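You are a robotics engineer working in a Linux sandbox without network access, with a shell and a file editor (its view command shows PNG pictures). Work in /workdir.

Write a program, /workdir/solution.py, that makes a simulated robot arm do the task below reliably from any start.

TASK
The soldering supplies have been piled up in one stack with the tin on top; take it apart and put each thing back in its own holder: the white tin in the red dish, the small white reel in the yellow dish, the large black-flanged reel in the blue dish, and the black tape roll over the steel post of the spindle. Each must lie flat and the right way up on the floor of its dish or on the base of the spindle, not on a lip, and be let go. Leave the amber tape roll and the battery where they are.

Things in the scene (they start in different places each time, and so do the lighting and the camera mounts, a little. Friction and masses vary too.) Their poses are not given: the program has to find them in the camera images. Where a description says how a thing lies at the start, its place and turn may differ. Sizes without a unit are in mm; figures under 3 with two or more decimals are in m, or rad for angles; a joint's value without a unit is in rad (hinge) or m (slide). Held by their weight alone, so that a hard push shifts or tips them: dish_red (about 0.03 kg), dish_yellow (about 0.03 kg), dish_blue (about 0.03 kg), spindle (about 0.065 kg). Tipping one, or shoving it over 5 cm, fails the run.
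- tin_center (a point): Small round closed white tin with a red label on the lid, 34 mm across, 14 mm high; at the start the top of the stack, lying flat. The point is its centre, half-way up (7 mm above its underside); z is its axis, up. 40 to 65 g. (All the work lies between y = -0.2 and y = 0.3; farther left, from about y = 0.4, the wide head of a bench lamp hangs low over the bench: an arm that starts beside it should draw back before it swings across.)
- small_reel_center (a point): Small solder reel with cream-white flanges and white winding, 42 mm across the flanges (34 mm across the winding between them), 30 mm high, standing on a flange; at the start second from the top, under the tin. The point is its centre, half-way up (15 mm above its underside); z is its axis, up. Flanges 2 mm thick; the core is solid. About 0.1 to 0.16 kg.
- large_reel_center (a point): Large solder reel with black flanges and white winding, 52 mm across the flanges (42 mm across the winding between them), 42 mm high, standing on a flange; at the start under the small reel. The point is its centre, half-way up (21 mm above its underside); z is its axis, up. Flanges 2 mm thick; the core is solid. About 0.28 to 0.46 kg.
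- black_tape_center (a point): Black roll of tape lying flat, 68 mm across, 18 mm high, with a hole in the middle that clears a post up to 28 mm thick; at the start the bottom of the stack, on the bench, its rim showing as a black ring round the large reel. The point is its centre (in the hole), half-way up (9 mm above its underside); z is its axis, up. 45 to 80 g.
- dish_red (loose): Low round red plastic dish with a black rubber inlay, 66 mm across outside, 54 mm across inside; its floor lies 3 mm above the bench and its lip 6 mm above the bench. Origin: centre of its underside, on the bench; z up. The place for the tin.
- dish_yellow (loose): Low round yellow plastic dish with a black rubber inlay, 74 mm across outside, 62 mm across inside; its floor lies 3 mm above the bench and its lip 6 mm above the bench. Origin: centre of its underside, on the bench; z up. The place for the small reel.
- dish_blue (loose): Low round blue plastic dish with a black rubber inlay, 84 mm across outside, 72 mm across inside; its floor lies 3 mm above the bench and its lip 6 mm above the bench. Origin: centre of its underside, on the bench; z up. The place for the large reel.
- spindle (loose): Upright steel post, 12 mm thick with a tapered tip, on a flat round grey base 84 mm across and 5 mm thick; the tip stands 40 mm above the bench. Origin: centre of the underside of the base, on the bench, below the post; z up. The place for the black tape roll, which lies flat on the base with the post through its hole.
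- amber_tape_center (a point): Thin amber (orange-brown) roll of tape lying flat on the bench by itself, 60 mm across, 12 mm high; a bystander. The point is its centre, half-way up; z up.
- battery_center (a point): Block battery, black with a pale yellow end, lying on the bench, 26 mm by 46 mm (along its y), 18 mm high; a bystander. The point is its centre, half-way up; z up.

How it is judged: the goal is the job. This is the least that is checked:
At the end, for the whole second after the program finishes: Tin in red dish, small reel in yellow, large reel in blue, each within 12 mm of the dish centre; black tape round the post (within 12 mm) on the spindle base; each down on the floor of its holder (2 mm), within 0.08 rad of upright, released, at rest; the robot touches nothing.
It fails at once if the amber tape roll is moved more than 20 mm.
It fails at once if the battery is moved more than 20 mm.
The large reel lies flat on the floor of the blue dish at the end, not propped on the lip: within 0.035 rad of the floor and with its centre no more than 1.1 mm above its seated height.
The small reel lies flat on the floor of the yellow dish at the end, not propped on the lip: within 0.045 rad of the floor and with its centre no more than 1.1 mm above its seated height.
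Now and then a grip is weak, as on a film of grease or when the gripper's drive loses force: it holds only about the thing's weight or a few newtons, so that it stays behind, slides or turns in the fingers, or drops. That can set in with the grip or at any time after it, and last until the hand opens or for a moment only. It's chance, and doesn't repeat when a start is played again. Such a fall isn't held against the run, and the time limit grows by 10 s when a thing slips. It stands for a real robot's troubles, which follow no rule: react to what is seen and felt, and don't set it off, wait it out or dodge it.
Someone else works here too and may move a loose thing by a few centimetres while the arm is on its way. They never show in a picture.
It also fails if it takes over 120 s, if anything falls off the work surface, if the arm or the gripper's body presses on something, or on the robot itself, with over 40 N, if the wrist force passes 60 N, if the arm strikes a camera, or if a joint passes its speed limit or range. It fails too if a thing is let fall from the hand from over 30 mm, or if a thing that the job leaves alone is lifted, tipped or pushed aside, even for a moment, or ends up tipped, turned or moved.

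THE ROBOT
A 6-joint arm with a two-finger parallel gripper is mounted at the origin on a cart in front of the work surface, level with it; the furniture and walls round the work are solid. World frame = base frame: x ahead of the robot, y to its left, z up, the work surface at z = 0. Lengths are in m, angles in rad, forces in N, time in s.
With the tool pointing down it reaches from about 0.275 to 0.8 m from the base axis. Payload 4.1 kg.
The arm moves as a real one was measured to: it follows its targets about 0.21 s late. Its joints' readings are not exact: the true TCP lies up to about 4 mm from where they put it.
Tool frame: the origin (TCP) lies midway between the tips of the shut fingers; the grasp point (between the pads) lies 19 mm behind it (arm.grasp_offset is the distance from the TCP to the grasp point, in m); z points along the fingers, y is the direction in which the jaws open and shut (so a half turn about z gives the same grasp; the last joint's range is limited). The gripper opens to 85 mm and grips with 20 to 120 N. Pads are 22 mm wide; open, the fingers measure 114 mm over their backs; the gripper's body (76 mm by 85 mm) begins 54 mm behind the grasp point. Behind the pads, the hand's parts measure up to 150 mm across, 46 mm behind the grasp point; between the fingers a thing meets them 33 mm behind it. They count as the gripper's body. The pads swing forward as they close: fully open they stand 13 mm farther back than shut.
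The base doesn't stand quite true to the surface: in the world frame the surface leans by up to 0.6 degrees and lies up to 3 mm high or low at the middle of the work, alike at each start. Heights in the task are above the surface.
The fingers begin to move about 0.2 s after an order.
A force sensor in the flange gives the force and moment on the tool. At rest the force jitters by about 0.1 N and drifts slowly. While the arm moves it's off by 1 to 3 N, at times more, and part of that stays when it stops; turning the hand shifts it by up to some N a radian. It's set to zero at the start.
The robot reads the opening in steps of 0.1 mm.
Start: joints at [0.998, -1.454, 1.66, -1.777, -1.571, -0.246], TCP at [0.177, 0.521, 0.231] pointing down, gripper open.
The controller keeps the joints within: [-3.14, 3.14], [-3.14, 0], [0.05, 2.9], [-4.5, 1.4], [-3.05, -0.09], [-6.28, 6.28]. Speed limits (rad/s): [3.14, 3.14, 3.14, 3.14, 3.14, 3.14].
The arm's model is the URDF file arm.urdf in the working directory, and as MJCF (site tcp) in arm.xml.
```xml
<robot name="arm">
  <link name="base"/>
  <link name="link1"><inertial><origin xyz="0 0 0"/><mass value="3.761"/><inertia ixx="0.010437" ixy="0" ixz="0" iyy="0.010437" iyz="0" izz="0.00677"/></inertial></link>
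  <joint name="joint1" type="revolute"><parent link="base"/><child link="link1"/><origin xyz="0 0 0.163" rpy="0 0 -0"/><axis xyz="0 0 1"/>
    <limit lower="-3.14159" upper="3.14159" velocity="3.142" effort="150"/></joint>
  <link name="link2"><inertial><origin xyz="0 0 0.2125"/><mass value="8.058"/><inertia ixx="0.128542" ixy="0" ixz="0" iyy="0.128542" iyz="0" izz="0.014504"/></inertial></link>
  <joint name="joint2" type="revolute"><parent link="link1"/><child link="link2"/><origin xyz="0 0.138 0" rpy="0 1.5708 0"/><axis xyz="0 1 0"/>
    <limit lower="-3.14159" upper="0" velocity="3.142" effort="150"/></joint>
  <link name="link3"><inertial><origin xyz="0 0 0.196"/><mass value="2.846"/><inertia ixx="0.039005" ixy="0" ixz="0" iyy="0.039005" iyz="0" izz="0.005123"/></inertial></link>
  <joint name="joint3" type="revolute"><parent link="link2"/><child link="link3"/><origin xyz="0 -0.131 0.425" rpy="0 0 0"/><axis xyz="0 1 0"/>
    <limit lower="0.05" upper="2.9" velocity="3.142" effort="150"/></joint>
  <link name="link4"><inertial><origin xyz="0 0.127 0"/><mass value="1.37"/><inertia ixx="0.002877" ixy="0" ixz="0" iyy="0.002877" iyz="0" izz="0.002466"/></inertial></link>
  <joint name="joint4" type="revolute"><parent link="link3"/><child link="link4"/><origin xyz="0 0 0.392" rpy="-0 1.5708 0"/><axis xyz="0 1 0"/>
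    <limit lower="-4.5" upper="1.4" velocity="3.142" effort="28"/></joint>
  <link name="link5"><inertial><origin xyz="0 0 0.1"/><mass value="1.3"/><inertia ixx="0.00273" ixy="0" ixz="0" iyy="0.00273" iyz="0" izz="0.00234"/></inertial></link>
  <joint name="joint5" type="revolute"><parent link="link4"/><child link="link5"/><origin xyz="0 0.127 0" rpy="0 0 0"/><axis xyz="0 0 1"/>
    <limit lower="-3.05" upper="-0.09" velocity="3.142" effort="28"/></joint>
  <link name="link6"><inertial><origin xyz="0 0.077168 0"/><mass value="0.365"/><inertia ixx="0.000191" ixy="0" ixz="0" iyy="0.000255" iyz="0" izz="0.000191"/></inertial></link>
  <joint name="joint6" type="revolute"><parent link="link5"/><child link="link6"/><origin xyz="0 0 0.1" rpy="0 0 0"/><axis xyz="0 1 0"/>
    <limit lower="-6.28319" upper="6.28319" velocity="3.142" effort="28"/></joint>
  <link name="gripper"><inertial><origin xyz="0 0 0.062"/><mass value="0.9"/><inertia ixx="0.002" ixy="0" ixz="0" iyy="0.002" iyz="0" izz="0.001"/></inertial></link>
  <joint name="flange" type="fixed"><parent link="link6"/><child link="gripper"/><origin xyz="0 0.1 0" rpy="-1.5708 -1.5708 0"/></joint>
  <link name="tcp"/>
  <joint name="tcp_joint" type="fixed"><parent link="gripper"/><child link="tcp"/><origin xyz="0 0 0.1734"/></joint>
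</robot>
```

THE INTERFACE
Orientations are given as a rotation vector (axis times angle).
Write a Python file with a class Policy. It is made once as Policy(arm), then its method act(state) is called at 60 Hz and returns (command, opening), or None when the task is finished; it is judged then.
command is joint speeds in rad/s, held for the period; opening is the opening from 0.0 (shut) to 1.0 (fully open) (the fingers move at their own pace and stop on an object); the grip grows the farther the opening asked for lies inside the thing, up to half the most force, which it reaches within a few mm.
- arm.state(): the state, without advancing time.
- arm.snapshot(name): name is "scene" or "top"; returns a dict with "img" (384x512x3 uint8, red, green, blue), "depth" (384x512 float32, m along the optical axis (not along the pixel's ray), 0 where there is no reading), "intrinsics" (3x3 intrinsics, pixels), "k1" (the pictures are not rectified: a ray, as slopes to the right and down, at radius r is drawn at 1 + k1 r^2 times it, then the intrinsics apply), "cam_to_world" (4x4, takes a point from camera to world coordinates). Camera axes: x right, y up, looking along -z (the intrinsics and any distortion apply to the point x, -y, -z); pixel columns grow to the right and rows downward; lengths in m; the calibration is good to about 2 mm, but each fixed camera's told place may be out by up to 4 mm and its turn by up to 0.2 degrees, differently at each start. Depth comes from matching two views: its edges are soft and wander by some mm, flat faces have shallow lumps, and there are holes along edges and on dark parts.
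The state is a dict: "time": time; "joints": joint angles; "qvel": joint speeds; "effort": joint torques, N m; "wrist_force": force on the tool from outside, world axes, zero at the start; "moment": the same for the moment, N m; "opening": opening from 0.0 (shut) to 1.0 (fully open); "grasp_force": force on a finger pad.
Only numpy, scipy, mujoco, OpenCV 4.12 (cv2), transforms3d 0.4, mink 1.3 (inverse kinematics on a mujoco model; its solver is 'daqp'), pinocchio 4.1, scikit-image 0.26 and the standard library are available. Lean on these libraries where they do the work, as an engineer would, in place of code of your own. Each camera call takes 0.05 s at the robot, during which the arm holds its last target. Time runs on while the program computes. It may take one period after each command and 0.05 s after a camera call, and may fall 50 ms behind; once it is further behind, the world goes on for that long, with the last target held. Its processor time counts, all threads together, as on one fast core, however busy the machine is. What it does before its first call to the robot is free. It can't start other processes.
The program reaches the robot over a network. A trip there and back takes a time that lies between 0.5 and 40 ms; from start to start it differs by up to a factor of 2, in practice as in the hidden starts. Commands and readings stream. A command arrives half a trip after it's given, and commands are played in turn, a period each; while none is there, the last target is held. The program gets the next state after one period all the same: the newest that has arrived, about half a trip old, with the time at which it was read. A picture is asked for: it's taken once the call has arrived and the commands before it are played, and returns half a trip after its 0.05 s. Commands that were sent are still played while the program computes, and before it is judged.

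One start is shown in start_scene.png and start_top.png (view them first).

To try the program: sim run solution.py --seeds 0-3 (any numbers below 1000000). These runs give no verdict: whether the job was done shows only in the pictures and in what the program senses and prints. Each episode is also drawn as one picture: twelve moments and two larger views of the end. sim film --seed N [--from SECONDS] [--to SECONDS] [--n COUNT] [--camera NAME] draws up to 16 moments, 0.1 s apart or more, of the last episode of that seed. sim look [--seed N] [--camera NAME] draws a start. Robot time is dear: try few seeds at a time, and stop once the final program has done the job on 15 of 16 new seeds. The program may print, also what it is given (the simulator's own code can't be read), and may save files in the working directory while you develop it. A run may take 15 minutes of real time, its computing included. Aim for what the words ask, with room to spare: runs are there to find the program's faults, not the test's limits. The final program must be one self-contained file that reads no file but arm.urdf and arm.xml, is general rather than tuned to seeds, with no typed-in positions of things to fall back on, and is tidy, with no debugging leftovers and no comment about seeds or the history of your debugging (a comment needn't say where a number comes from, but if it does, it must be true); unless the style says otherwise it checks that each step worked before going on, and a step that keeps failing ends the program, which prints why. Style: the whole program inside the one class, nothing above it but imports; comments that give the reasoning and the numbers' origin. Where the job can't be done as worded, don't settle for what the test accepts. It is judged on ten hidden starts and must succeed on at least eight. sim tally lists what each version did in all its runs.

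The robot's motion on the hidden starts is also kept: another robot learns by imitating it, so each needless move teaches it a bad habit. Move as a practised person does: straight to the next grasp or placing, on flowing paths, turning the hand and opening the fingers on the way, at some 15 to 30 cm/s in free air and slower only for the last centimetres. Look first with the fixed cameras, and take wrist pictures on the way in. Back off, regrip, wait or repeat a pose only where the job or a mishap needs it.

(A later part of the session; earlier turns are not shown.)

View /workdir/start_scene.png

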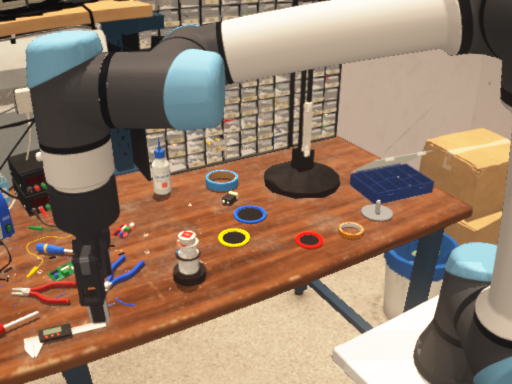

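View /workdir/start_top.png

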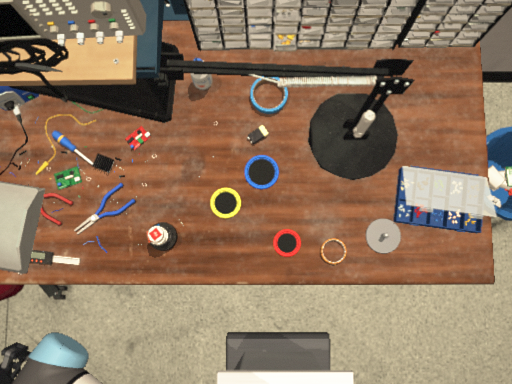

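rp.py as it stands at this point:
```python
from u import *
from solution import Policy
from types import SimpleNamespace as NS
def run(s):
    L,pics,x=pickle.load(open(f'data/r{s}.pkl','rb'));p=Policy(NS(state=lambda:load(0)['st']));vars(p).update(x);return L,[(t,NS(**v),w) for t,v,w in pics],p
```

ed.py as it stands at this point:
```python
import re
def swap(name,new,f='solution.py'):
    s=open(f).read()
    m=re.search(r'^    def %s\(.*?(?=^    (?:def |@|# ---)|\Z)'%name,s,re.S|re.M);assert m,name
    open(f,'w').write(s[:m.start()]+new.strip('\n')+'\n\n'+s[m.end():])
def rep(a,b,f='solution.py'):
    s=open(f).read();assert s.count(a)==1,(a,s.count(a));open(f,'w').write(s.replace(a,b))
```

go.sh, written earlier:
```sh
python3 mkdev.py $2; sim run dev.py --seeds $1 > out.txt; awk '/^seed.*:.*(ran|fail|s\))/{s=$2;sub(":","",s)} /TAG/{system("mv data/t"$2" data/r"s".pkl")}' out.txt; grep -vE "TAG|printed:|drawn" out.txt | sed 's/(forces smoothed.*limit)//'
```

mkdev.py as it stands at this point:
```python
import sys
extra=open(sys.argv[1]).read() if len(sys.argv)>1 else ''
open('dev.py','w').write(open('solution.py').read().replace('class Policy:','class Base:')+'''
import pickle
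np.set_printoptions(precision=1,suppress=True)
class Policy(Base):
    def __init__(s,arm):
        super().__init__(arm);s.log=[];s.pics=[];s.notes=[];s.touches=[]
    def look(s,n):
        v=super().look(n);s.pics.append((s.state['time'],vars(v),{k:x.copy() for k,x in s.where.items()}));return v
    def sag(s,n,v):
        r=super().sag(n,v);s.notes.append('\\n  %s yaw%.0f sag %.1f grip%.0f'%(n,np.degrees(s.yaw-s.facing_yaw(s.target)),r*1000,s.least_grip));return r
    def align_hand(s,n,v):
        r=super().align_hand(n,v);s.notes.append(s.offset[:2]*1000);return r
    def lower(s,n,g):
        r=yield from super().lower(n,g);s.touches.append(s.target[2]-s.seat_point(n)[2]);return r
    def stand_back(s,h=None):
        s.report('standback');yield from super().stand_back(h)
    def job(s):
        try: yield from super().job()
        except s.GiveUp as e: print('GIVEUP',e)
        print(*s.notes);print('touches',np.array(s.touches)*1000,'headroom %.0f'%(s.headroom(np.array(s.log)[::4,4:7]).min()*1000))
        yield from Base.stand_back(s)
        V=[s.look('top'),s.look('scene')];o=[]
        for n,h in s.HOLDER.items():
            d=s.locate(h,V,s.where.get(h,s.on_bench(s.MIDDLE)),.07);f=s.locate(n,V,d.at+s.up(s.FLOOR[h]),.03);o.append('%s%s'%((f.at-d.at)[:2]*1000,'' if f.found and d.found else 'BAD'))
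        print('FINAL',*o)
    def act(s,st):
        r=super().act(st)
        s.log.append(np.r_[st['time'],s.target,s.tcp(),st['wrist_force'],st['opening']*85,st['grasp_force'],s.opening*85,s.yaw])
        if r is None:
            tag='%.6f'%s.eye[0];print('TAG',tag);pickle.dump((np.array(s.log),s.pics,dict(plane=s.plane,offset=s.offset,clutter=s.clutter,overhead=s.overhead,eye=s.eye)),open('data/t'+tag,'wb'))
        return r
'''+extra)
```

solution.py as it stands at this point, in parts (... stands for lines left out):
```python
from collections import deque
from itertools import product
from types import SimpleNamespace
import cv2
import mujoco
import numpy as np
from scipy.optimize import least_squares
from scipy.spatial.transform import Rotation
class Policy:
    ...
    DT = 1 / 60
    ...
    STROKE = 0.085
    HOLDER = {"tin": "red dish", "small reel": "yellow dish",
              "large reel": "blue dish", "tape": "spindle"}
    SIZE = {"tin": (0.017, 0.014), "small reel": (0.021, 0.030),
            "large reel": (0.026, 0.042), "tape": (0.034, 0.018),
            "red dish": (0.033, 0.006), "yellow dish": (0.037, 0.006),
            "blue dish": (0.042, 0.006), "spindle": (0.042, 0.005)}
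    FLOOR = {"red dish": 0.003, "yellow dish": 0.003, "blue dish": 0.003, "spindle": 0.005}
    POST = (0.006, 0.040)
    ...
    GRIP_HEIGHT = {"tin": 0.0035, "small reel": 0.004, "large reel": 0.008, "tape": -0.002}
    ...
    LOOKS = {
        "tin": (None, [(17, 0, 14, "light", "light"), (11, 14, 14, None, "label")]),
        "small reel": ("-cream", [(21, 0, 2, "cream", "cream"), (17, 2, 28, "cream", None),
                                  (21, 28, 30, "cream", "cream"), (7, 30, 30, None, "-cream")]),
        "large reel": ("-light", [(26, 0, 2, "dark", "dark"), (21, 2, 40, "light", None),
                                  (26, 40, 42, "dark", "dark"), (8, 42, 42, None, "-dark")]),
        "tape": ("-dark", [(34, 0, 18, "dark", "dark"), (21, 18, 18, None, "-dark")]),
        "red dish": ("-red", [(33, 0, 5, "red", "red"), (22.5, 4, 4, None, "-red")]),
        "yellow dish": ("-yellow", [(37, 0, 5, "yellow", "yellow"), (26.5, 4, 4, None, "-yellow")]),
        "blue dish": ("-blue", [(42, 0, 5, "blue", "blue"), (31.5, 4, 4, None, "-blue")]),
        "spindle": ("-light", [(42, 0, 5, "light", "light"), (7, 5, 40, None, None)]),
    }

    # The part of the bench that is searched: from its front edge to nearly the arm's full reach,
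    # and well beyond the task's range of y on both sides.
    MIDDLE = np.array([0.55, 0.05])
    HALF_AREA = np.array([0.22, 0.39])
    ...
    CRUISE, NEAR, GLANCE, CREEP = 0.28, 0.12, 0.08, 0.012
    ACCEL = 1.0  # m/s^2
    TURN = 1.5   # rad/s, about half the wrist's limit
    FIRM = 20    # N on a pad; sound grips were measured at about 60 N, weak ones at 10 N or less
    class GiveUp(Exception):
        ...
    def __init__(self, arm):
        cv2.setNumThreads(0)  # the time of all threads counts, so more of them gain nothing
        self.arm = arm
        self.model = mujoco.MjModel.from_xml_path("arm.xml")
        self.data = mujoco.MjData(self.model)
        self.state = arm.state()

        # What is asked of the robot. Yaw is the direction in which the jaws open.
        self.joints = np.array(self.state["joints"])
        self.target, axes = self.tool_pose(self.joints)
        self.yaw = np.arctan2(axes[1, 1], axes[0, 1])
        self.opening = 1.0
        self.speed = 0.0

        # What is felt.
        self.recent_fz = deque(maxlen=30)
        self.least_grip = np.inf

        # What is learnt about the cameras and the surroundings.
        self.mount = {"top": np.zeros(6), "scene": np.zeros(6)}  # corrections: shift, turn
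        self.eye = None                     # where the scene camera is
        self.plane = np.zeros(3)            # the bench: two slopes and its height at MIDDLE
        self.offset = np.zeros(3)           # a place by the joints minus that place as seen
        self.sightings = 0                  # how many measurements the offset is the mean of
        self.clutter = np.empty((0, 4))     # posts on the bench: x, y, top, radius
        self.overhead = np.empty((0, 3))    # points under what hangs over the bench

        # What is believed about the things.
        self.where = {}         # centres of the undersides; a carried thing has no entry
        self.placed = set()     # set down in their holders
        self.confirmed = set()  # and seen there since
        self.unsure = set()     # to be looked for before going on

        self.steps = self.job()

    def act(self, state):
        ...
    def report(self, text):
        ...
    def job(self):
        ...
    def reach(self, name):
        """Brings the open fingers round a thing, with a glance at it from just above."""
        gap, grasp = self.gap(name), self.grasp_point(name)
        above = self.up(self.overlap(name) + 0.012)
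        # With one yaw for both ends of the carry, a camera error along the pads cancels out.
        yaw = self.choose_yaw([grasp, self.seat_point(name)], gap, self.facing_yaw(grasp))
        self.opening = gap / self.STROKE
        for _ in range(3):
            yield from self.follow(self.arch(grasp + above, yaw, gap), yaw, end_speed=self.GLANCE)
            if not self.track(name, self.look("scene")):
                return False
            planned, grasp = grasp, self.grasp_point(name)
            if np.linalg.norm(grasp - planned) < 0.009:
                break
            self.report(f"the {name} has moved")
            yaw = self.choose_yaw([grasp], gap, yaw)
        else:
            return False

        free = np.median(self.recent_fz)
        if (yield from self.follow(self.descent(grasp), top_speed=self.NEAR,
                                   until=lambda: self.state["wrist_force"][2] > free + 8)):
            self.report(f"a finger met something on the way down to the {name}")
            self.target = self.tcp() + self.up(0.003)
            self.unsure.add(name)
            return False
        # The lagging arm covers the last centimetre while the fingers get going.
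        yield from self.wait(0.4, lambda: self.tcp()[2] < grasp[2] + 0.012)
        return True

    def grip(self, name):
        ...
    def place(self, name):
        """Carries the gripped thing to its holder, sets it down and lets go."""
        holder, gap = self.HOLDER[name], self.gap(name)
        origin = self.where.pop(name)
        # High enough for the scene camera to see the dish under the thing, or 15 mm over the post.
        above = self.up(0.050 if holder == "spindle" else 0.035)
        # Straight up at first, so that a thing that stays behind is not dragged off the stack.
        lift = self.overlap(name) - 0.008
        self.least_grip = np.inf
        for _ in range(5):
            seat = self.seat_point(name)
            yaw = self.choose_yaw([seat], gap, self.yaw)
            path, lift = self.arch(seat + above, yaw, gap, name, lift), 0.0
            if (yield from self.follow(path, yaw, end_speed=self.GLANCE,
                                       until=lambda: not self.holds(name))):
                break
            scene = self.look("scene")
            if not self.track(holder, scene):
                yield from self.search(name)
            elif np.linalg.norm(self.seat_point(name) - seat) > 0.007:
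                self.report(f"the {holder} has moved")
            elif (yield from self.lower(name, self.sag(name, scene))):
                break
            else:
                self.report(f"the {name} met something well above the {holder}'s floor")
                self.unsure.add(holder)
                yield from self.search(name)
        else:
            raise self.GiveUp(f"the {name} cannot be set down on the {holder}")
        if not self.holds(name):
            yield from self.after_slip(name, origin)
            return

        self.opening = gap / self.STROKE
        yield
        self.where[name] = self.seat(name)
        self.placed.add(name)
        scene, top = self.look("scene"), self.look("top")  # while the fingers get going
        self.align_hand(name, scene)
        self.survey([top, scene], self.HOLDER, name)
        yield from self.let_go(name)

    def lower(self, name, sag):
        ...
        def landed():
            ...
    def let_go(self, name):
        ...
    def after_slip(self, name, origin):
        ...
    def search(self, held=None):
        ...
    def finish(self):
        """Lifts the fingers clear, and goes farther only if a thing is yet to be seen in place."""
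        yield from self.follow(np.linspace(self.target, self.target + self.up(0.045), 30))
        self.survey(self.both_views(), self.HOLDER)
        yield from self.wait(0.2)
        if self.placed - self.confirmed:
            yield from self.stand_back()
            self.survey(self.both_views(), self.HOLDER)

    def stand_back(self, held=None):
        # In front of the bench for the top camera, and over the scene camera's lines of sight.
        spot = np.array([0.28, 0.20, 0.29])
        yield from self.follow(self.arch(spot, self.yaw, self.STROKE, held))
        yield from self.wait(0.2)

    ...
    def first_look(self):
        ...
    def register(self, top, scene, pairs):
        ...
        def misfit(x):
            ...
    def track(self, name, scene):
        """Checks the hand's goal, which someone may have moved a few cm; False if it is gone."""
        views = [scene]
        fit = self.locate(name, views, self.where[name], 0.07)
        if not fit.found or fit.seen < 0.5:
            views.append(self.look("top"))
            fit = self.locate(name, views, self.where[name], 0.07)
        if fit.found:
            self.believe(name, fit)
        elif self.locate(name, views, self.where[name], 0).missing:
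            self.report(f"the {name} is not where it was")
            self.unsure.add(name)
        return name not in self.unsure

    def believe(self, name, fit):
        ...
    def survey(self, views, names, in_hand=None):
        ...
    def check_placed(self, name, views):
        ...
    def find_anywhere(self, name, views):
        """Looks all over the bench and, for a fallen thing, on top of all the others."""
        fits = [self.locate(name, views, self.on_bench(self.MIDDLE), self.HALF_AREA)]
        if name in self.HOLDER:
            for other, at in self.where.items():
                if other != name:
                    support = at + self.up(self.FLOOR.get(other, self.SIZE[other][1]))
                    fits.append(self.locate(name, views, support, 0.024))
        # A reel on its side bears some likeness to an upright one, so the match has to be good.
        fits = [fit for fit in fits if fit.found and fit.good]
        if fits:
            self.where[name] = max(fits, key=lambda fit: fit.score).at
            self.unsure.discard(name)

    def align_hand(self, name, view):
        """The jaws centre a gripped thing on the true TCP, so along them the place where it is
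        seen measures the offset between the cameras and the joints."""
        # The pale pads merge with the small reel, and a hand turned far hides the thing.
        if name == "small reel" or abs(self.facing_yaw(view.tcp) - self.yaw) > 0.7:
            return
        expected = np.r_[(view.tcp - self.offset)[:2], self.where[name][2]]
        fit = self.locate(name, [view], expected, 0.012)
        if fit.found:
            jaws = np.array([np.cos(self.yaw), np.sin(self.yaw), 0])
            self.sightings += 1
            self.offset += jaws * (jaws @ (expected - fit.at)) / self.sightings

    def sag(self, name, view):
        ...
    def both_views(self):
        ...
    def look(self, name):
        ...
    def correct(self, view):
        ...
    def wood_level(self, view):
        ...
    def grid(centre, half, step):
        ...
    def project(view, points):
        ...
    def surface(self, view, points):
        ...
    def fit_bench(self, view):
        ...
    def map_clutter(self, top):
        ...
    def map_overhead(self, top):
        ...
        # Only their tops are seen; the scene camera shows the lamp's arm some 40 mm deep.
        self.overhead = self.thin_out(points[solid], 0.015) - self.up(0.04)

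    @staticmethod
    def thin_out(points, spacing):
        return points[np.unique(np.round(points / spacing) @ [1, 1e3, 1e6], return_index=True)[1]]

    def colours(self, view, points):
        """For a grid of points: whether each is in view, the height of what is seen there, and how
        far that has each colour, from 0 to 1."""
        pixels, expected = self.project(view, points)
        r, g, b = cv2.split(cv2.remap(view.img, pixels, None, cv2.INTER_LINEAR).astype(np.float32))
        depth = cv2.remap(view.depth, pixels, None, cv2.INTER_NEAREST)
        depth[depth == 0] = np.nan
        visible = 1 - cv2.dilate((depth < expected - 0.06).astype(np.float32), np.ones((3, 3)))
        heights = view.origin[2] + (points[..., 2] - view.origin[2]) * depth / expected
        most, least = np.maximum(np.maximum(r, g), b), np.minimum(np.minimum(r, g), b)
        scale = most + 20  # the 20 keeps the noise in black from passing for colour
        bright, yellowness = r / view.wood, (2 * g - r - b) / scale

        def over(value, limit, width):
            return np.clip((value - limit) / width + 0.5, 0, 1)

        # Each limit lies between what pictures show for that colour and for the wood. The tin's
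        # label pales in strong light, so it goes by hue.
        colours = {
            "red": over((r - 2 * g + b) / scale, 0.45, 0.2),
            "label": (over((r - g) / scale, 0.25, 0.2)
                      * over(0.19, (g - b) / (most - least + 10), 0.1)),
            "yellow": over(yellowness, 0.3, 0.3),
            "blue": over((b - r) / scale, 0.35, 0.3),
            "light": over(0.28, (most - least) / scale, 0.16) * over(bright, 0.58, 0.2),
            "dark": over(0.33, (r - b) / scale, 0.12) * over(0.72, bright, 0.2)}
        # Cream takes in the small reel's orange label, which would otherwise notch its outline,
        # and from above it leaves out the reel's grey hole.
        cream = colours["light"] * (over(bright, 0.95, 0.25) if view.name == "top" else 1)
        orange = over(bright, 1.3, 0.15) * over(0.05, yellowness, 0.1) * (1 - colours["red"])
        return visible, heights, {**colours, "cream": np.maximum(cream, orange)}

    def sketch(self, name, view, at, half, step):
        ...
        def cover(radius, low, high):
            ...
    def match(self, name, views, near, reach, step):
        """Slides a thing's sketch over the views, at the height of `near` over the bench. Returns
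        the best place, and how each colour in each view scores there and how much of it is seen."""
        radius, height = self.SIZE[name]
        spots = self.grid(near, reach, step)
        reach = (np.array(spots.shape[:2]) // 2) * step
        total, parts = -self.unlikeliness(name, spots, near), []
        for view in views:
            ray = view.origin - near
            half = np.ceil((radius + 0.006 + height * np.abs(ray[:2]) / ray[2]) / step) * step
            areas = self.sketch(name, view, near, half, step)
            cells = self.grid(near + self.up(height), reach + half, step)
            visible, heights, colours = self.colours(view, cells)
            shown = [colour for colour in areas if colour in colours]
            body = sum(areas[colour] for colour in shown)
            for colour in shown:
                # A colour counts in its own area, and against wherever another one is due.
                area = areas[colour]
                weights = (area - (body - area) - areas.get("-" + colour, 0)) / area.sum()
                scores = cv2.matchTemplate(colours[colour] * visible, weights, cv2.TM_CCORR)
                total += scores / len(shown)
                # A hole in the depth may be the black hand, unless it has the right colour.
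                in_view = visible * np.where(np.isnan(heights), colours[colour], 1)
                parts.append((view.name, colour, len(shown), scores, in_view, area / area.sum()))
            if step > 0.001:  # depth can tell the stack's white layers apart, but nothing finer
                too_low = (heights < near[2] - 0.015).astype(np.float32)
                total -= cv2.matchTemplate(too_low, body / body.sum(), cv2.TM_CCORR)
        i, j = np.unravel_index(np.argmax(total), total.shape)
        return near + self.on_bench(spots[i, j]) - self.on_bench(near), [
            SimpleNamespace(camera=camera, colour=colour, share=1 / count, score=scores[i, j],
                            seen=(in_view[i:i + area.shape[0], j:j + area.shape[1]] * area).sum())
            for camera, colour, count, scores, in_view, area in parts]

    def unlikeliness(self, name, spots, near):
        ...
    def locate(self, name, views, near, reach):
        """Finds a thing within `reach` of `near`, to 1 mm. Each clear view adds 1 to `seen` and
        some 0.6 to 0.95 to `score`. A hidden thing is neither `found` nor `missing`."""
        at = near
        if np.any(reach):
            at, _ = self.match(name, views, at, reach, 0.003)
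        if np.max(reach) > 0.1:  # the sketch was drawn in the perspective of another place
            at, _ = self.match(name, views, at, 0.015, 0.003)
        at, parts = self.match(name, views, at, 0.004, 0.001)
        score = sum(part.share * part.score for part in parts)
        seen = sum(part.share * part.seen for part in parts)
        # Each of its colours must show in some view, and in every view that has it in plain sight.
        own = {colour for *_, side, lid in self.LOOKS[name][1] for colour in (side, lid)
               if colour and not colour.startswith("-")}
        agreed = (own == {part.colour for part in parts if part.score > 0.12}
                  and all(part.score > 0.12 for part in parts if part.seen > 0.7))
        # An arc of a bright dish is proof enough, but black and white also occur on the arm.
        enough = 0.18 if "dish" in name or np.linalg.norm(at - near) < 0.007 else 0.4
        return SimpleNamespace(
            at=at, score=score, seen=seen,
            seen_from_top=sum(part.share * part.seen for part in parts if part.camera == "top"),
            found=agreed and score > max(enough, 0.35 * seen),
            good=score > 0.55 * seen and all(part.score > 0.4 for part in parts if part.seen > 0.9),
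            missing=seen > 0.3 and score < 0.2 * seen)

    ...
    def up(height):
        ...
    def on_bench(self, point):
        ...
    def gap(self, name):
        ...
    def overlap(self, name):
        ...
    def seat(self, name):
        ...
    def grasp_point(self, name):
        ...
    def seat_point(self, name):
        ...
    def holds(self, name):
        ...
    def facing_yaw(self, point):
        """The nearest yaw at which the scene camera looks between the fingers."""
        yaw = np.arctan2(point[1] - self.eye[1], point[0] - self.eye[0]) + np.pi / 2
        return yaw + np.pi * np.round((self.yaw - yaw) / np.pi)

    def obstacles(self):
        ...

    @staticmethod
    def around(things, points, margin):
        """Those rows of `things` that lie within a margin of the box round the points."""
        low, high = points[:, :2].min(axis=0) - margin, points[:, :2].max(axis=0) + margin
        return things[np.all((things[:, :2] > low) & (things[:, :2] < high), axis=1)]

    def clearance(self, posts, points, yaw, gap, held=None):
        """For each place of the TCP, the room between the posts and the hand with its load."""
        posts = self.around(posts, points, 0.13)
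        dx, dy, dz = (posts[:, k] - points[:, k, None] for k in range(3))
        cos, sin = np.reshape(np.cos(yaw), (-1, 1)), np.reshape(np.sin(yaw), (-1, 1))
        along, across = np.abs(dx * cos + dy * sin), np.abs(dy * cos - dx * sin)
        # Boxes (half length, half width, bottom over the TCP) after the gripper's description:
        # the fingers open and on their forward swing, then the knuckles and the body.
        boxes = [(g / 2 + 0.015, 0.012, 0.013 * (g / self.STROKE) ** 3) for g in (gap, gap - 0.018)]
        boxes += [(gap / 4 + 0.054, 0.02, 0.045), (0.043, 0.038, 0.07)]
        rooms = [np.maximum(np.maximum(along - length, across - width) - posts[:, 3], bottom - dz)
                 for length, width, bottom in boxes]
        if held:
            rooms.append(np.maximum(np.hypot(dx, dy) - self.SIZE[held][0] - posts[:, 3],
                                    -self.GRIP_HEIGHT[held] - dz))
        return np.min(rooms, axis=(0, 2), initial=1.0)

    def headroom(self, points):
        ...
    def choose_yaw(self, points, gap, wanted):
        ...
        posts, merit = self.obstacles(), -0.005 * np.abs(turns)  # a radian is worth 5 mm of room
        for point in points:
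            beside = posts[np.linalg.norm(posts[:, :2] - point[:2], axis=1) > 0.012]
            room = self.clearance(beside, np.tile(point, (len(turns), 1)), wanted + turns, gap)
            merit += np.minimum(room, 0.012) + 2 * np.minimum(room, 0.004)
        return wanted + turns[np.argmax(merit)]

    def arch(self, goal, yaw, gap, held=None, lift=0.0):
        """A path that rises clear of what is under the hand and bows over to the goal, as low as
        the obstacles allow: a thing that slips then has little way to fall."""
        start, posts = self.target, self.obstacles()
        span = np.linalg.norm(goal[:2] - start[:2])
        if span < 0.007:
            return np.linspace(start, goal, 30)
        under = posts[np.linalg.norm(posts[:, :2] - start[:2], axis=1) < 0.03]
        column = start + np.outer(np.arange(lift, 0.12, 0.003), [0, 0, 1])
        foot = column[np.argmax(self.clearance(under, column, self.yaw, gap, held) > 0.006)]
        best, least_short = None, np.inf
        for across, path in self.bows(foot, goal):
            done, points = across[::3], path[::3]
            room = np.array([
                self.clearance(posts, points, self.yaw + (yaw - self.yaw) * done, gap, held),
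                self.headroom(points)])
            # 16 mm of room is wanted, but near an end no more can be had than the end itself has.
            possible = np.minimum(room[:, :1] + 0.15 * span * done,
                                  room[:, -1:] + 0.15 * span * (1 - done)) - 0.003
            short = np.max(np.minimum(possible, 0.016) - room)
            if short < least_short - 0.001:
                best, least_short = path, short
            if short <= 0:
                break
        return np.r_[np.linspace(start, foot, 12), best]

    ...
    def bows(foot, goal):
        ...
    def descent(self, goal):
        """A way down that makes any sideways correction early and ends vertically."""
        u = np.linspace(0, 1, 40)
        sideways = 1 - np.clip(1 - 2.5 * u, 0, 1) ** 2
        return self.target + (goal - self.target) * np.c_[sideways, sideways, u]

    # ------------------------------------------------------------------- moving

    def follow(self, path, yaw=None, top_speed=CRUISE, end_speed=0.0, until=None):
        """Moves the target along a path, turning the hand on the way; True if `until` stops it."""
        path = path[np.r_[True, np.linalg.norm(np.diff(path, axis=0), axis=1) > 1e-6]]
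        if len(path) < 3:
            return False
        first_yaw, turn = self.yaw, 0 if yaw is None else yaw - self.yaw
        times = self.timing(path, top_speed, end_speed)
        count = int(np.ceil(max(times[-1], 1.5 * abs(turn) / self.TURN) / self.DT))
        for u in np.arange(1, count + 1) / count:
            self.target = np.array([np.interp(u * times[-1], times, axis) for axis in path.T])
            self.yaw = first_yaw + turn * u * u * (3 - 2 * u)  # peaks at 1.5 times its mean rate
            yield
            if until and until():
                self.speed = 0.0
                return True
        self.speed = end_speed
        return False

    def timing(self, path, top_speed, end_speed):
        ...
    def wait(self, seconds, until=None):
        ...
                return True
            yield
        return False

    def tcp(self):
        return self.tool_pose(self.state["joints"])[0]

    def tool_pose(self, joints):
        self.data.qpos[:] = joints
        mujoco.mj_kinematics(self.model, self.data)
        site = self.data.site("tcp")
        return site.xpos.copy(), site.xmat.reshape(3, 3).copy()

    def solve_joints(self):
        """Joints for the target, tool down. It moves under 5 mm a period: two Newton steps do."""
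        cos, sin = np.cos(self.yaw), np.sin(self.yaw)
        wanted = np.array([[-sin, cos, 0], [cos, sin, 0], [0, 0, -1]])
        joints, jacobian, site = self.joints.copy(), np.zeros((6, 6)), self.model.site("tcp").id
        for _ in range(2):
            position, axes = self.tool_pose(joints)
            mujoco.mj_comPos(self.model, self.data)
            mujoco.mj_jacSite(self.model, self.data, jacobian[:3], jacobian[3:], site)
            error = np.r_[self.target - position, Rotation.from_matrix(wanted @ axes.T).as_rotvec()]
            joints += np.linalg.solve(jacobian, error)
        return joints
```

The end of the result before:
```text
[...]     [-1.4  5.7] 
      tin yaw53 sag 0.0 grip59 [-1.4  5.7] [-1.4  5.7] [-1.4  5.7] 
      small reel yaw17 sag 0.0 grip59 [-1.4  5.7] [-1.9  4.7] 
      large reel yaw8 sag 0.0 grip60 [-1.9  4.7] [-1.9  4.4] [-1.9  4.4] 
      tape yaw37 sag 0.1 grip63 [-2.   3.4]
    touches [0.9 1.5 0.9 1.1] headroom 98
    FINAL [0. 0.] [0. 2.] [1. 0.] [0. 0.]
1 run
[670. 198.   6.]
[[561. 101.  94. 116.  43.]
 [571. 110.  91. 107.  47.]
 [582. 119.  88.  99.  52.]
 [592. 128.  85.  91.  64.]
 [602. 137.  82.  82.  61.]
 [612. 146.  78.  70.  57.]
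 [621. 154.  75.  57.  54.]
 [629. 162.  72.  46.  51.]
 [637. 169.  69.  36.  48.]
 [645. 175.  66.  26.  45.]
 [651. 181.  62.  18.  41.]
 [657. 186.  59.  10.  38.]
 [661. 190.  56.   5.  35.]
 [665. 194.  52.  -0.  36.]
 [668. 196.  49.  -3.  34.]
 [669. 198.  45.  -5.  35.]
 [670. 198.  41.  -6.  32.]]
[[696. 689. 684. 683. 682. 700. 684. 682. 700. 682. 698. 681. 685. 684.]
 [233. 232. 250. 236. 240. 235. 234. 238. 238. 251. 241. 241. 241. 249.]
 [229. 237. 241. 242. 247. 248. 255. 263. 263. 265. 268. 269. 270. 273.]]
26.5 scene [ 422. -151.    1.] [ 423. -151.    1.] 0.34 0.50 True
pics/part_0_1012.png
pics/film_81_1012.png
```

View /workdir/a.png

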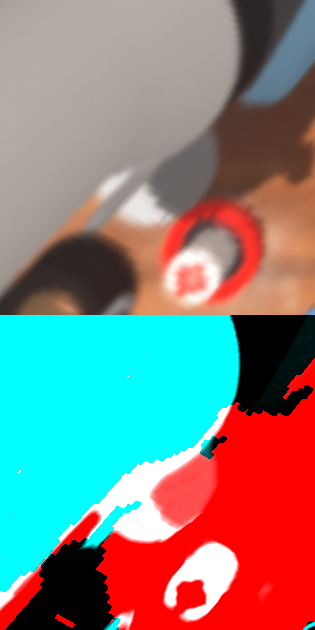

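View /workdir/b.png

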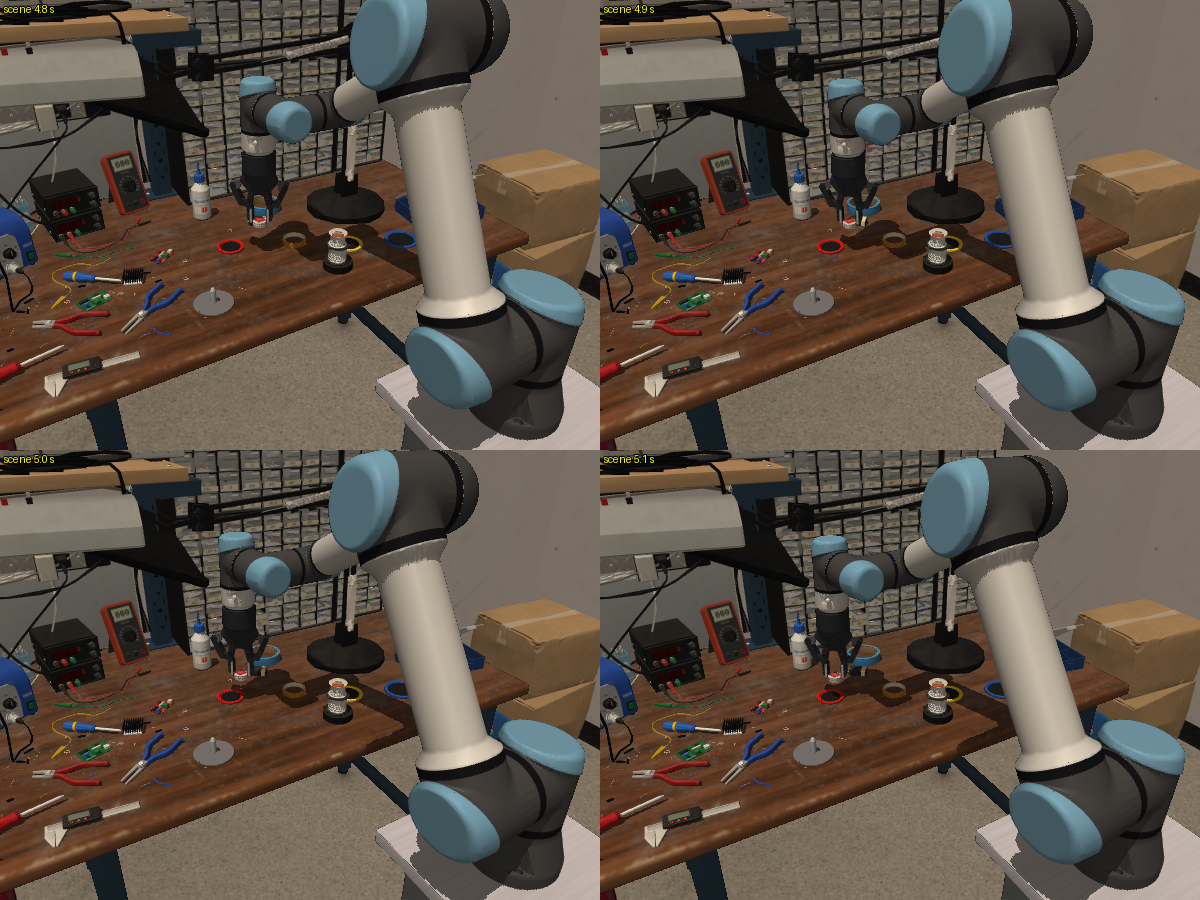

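```bash
cd /workdir; cat > ev.py <<'E'
from rp import *
import glob
from collections import Counter
np.set_printoptions(precision=0)
C=Counter()
for f in sorted(glob.glob('data/r*.pkl')):
    s=int(f[6:-4]);L,pics,p=run(s)
    if s<4:continue
    sp=pics[2][2]['spindle']
    for i,(t,v,w) in enumerate(pics[2:-2],2):
        if 'tape' in w and np.linalg.norm(w['tape']-sp)<.02 or v.name!='scene':continue
        V=[v]+[x[1] for x in pics[i-1:i+2] if x[1].name=='top' and abs(x[0]-t)<.3]
        for x in V:x.wood=p.wood_level(x)
        for U in (V[:1],V)[:len(V)]:
            p.where=w;r=p.locate('spindle',U,sp,.07);d=np.linalg.norm(r.at-sp)
            k='ok' if r.found and d<.005 else 'off' if r.found else 'missing' if p.locate('spindle',U,sp,0).missing else 'unknown';C[k]+=1
            if k in('off','missing') or d>.009 and r.score>.25:print(s,round(t,1),len(U),k,'%.0f %.2f %.2f'%(d*1000,r.score,r.seen))
print(C)
E
python3 ev.py | tail -15
cat > e7.py <<'E'
from ed import *
# leaning hand
rep('''        # What is asked of the robot. Yaw is the direction in which the jaws open.
''','''        # What is asked of the robot. The angles are yaw, the direction in which the jaws open, and
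        # lean, a tilt about that direction.
''')
rep("self.yaw = np.arctan2(axes[1, 1], axes[0, 1])","self.angles = np.array([np.arctan2(axes[1, 1], axes[0, 1]), 0.0])")
rep('''        # With one yaw for both ends of the carry, a camera error along the pads cancels out.
        yaw = self.choose_yaw([grasp, self.seat_point(name)], gap, self.facing_yaw(grasp))
''','''        # With the same angles at both ends of the carry the thing stays level, and a camera error
        # along the pads cancels out.
        wanted = np.array([self.facing_yaw(grasp), 0.0])
        angles = self.choose_angles([grasp, self.seat_point(name)], gap, wanted)
''')
rep('''            yield from self.follow(self.arch(grasp + above, yaw, gap), yaw, end_speed=self.GLANCE)
''','''            path = self.arch(grasp + above, angles, gap)
            yield from self.follow(path, angles, end_speed=self.GLANCE)
''')
rep("yaw = self.choose_yaw([grasp], gap, yaw)","angles = self.choose_angles([grasp], gap, angles)")
rep("yaw = self.choose_yaw([seat], gap, self.yaw)","angles = self.choose_angles([seat], gap, self.angles)")
rep("self.arch(seat + above, yaw, gap","self.arch(seat + above, angles, gap")
rep("self.follow(path, yaw, end","self.follow(path, angles, end")
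rep("self.arch(spot, self.yaw,","self.arch(spot, self.angles,")
rep("self.facing_yaw(view.tcp) - self.yaw)","self.facing_yaw(view.tcp) - self.angles[0])")
rep("np.cos(self.yaw), np.sin(self.yaw), 0]","np.cos(self.angles[0]), np.sin(self.angles[0]), 0]")
rep("(self.yaw - yaw) / np.pi","(self.angles[0] - yaw) / np.pi")
rep("def clearance(self, posts, points, yaw, gap","def clearance(self, posts, points, angles, gap")
rep("        cos, sin = np.reshape(np.cos(yaw), (-1, 1)), np.reshape(np.sin(yaw), (-1, 1))\n        along, across = np.abs(dx * cos + dy * sin), np.abs(dy * cos - dx * sin)\n","        along, across = self.off_axis(dx, dy, dz, angles)\n")
swap('headroom','''
    def headroom(self, points, angles):
        """The same between what hangs overhead and the wrist, which in the scene camera's pictures
        is under 45 mm in radius and ends 335 mm over the TCP."""
        overhead = self.around(self.overhead, points, 0.15)
        dx, dy, dz = (overhead[:, k] - points[:, k, None] for k in range(3))
        beside = np.hypot(*self.off_axis(dx, dy, np.minimum(dz, 0.335), angles)) - 0.045
        return np.maximum(beside, dz - 0.335).min(axis=1, initial=1.0)

    @staticmethod
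    def off_axis(dx, dy, dz, angles):
        """How far a place relative to the TCP lies from the hand's axis, along the jaws and across."""
        yaw, lean = np.reshape(angles, (-1, 2)).T[..., None]
        cos, sin = np.cos(yaw), np.sin(yaw)
        return np.abs(dx * cos + dy * sin), np.abs(dy * cos - dx * sin - dz * np.tan(lean))
''')
swap('choose_yaw','''
    def choose_angles(self, points, gap, wanted):
        """The wanted angles, changed as little as it takes to keep the fingers off the neighbours
        and the wrist off the lamp."""
        posts, turns = self.obstacles(), np.radians(np.arange(-90, 91, 10))
        best, least_cost = wanted, np.inf
        for tilt in np.radians([0, -4, 4, -8, 8, -12, 12]):
            # Costs are in m of missing room: a radian of turn is worth 5 mm and one of tilt 50 mm.
            cost = 0.005 * np.abs(turns) + 0.05 * abs(tilt)
            if cost.min() >= least_cost:
                break
            angles = wanted + np.c_[turns, np.full(len(turns), tilt)]
            for point in points:
                beside = posts[np.linalg.norm(posts[:, :2] - point[:2], axis=1) > 0.012]
                spots = np.tile(point, (len(turns), 1))
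                # The wrist also needs room for the way in, and 8 mm more since depth maps it.
                for room in (self.clearance(beside, spots, angles, gap),
                             self.headroom(spots + self.up(0.025), angles) - 0.008):
                    cost += np.maximum(0.012 - room, 0) + 2 * np.maximum(0.004 - room, 0)
            if cost.min() < least_cost:
                best, least_cost = angles[np.argmin(cost)], cost.min()
        return best
''')
rep("def arch(self, goal, yaw, gap","def arch(self, goal, angles, gap")
rep("column, self.yaw, gap","column, self.angles, gap")
rep('''            room = np.array([
                self.clearance(posts, points, self.yaw + (yaw - self.yaw) * done, gap, held),
                self.headroom(points)])
''','''            turning = self.angles + np.outer(done, angles - self.angles)
            room = np.array([self.clearance(posts, points, turning, gap, held),
                             self.headroom(points, turning)])
''')
rep("def follow(self, path, yaw=None,","def follow(self, path, angles=None,")
rep("first_yaw, turn = self.yaw, 0 if yaw is None else yaw - self.yaw","first, turn = self.angles, 0 if angles is None else angles - self.angles")
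rep("1.5 * abs(turn) / self.TURN","1.5 * np.abs(turn).max() / self.TURN")
rep("self.yaw = first_yaw + turn","self.angles = first + turn")
swap('tool_pose','''
    def tool_pose(self, joints):
        """The TCP and the tool's axes. For a leaning hand it is the TCP of the upright hand that
        grips alike: the same grasp point, but for the dip of the 22 mm wide pads' lower corner."""
        self.data.qpos[:] = joints
        mujoco.mj_kinematics(self.model, self.data)
        site = self.data.site("tcp")
        axes, back = site.xmat.reshape(3, 3).copy(), self.arm.grasp_offset
        return site.xpos - back * axes[:, 2] - self.up(back + 0.011 * abs(axes[2, 0])), axes
''')
rep('''"""Joints for the target, tool down. It moves under 5 mm a period: two Newton steps do."""
        cos, sin = np.cos(self.yaw), np.sin(self.yaw)
        wanted = np.array([[-sin, cos, 0], [cos, sin, 0], [0, 0, -1]])
''','''"""Joints for the target. It moves under 5 mm a period, so two Newton steps do."""
        down = np.array([[0, 1, 0], [1, 0, 0], [0, 0, -1]])  # tool down, jaws along x
        wanted = Rotation.from_euler("ZX", self.angles * [1, -1]).as_matrix() @ down
''')
# the arm's pale edge
rep("def colours(self, view, points):","def colours(self, view, points, wary):")
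rep('''        visible = 1 - cv2.dilate((depth < expected - 0.06).astype(np.float32), np.ones((3, 3)))
''','''        hidden = depth < expected - 0.06
        if wary:  # the arm's edges have no depth for some pixels, and look like any colourless thing
            nearest = cv2.erode(np.where(view.depth > 0, view.depth, np.inf), np.ones((7, 7)))
            hidden |= cv2.remap(nearest, pixels, None, cv2.INTER_NEAREST) < expected - 0.2
        visible = 1 - cv2.dilate(hidden.astype(np.float32), np.ones((3, 3)))
''')
rep("self.colours(view, cells)",'self.colours(view, cells, wary="dish" not in name)')
rep("< 0.007 else 0.4\n","< 0.007 else 0.55\n")
rep('("-light", [(42, 0, 5, "light", "light")','("-grey", [(42, 0, 5, "grey", "grey")')
rep('''        colours = {
''','''        neutral = over(0.28, (most - least) / scale, 0.16)
        colours = {
''')
rep('''"light": over(0.28, (most - least) / scale, 0.16) * over(bright, 0.58, 0.2),''','''"light": neutral * over(bright, 0.58, 0.2),
            "grey": neutral * over(bright, 0.46, 0.14),''')
rep('''        self.survey(self.both_views(), self.HOLDER)
        yield from self.wait(0.2)
''','''        yield from self.wait(0.1)
        self.survey(self.both_views(), self.HOLDER)
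''')
# a doubtful glance must not overrule a clear look twice
rep('''        elif self.locate(name, views, self.where[name], 0).missing:
''','''        elif name not in self.sought and self.locate(name, views, self.where[name], 0).missing:
''')
rep('''            self.unsure.discard(name)
''','''            self.unsure.discard(name)
            self.sought.add(name)
''')
rep('''before going on
''','''before going on
        self.sought = set()     # found again in a clear view, which a poor one does not overrule
''')
f='mkdev.py';s=open(f).read().replace("s.yaw-","s.angles[0]-").replace("s.opening*85,s.yaw]","s.opening*85,s.angles]").replace("%s yaw%.0f sag","%s lean%.0f yaw%.0f sag").replace("'%(n,np.deg","'%(n,np.degrees(s.angles[1]),np.deg").replace("np.array(s.log)[::4,4:7])","np.array(s.log)[12::4,4:7],np.array(s.log)[:-12:4,-2:])");open(f,'w').write(s)
E
python3 e7.py; grep -n "self.yaw" solution.py; python3 ev.py | tail -15; for s in 1012 1005 1000 31; do bash go.sh $s; done
```

```text
27 19.1 1 off 15 0.95 1.00
27 19.1 2 off 15 1.90 2.00
27 20.1 1 off 15 0.94 1.00
27 20.1 2 off 16 1.81 1.89
27 20.8 1 off 15 0.95 1.00
27 21.9 1 off 15 0.95 1.00
27 21.9 2 off 15 1.90 2.00
27 22.8 1 off 15 0.95 1.00
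27 23.8 1 off 15 0.75 0.80
27 23.8 2 off 16 1.32 1.40
27 25.6 1 off 15 0.93 0.99
27 26.6 1 off 15 0.93 1.00
27 26.6 2 off 15 1.89 2.00
27 28.5 1 off 15 0.84 0.98
Counter({'ok': 837, 'off': 19, 'unknown': 4})
seed 1012: ran (27.37 s, 0.27 s of it while the program computed)
  peaks : {'wrist_N': 18.95, 'joint_speed': 0.69}
    18.4 s: the tape slipped out of the fingers
    23.8 s: done; 4 of 4 things were seen in their holders
    [0. 0.] 
      tin lean8 yaw46 sag 0.0 grip59 [0. 0.] [0. 0.] 
      small reel lean0 yaw1 sag 0.3 grip59 [0. 0.] [-0. -0.] 
      large reel lean0 yaw8 sag 0.0 grip59 [0. 0.] [0.1 0.2] [0.1 0.2] 
      tape lean0 yaw-16 sag 1.6 grip62 [-0.2 -0.2]
    touches [0.4 0.7 0.7 1.2] headroom 18
    FINAL [ 2. -1.] [0. 0.] [ 0. -1.] [1. 1.]
1 run
seed 1005: ran (28.11 s, 0.68 s of it while the program computed)
  peaks : {'wrist_N': 34.72, 'joint_speed': 0.65}
    18.9 s: the spindle has moved
    21.7 s: the tin does not sit properly on the red dish
    21.7 s: the tape does not sit properly on the spindle
    21.7 s: standback
    GIVEUP the tin is nowhere to be seen lying flat, right way up
    [-1.4  5.7] 
      tin lean0 yaw53 sag 0.0 grip59 [-1.4  5.7] [-1.4  5.7] 
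      small reel lean0 yaw16 sag 0.0 grip59 [-1.4  5.7] [-1.9  4.7] 
      large reel lean0 yaw8 sag 0.0 grip60 [-1.9  4.7] [-1.9  4.4] 
      tape lean0 yaw-85 sag 0.0 grip62 [-1.9  4.4]
    touches [ 0.9  1.1  0.9 12.3] headroom 98
    FINAL [1. 2.] [1. 2.] [1. 0.] [3. 0.]BAD
1 run
seed 1000: ran (26.42 s, 0.28 s of it while the program computed)
  peaks : {'wrist_N': 24.55, 'joint_speed': 0.44}; upsets: ['dish_red was moved 30 mm at 4.8 s']
    5.8 s: the red dish has moved
    22.4 s: standback
    24.5 s: done; 4 of 4 things were seen in their holders
    [-0.4 -0.8] 
      tin lean0 yaw21 sag 0.0 grip59 [-0.4 -0.9] [-0.4 -0.9] 
      small reel lean0 yaw8 sag 0.0 grip59 [-0.4 -0.9] [-0.4 -0.9] 
      large reel lean0 yaw6 sag 0.0 grip60 [-0.4 -0.8] [-0.4 -0.9] 
      tape lean0 yaw-1 sag 0.6 grip65 [-0.4 -0.9]
    touches [2.  1.5 1.5 1.2] headroom 19
    FINAL [ 0. -2.] [1. 0.] [0. 0.] [0. 0.]
1 run
seed 31: ran (28.97 s, 0.23 s of it while the program computed)
  peaks : {'wrist_N': 20.89, 'joint_speed': 0.64}; upsets: ['dish_red was moved 18 mm at 4.4 s']
    5.2 s: the red dish has moved
    10.0 s: the small reel slipped out of the fingers
    25.1 s: done; 4 of 4 things were seen in their holders
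    [-0.1  2. ] 
      tin lean0 yaw23 sag 1.6 grip58 [ 0. -0.] [ 0. -0.] [ 0. -0.] 
      small reel lean8 yaw-2 sag 3.0 grip10 [ 0. -0.] [-0.4 -0.6] 
      large reel lean0 yaw-11 sag 0.0 grip59 [-0.8 -1.1] [-0.9 -1.2] 
      tape lean0 yaw-4 sag 0.0 grip61 [-1.1 -1.5]
    touches [0.7 1.6 0.6 0.6] headroom 19
    FINAL [-1.  3.] [0. 1.] [0. 3.] [1. 1.]
1 run
Traceback (most recent call last):
  File "/workdir/ev.py", line 7, in <module>
    s=int(f[6:-4]);L,pics,p=run(s)
                            ~~~^^^
  File "/workdir/rp.py", line 5, in run
    L,pics,x=pickle.load(open(f'data/r{s}.pkl','rb'));p=Policy(NS(state=lambda:load(0)['st']));vars(p).update(x);return L,[(t,NS(**v),w) for t,v,w in pics],p
                                                        ~~~~~~^^^^^^^^^^^^^^^^^^^^^^^^^^^^^^^^
  File "/workdir/solution.py", line 80, in __init__
    self.target, axes = self.tool_pose(self.joints)
                        ~~~~~~~~~~~~~~^^^^^^^^^^^^^
  File "/workdir/solution.py", line 900, in tool_pose
    axes, back = site.xmat.reshape(3, 3).copy(), self.arm.grasp_offset
                                                 ^^^^^^^^^^^^^^^^^^^^^
AttributeError: 'types.SimpleNamespace' object has no attribute 'grasp_offset'
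```

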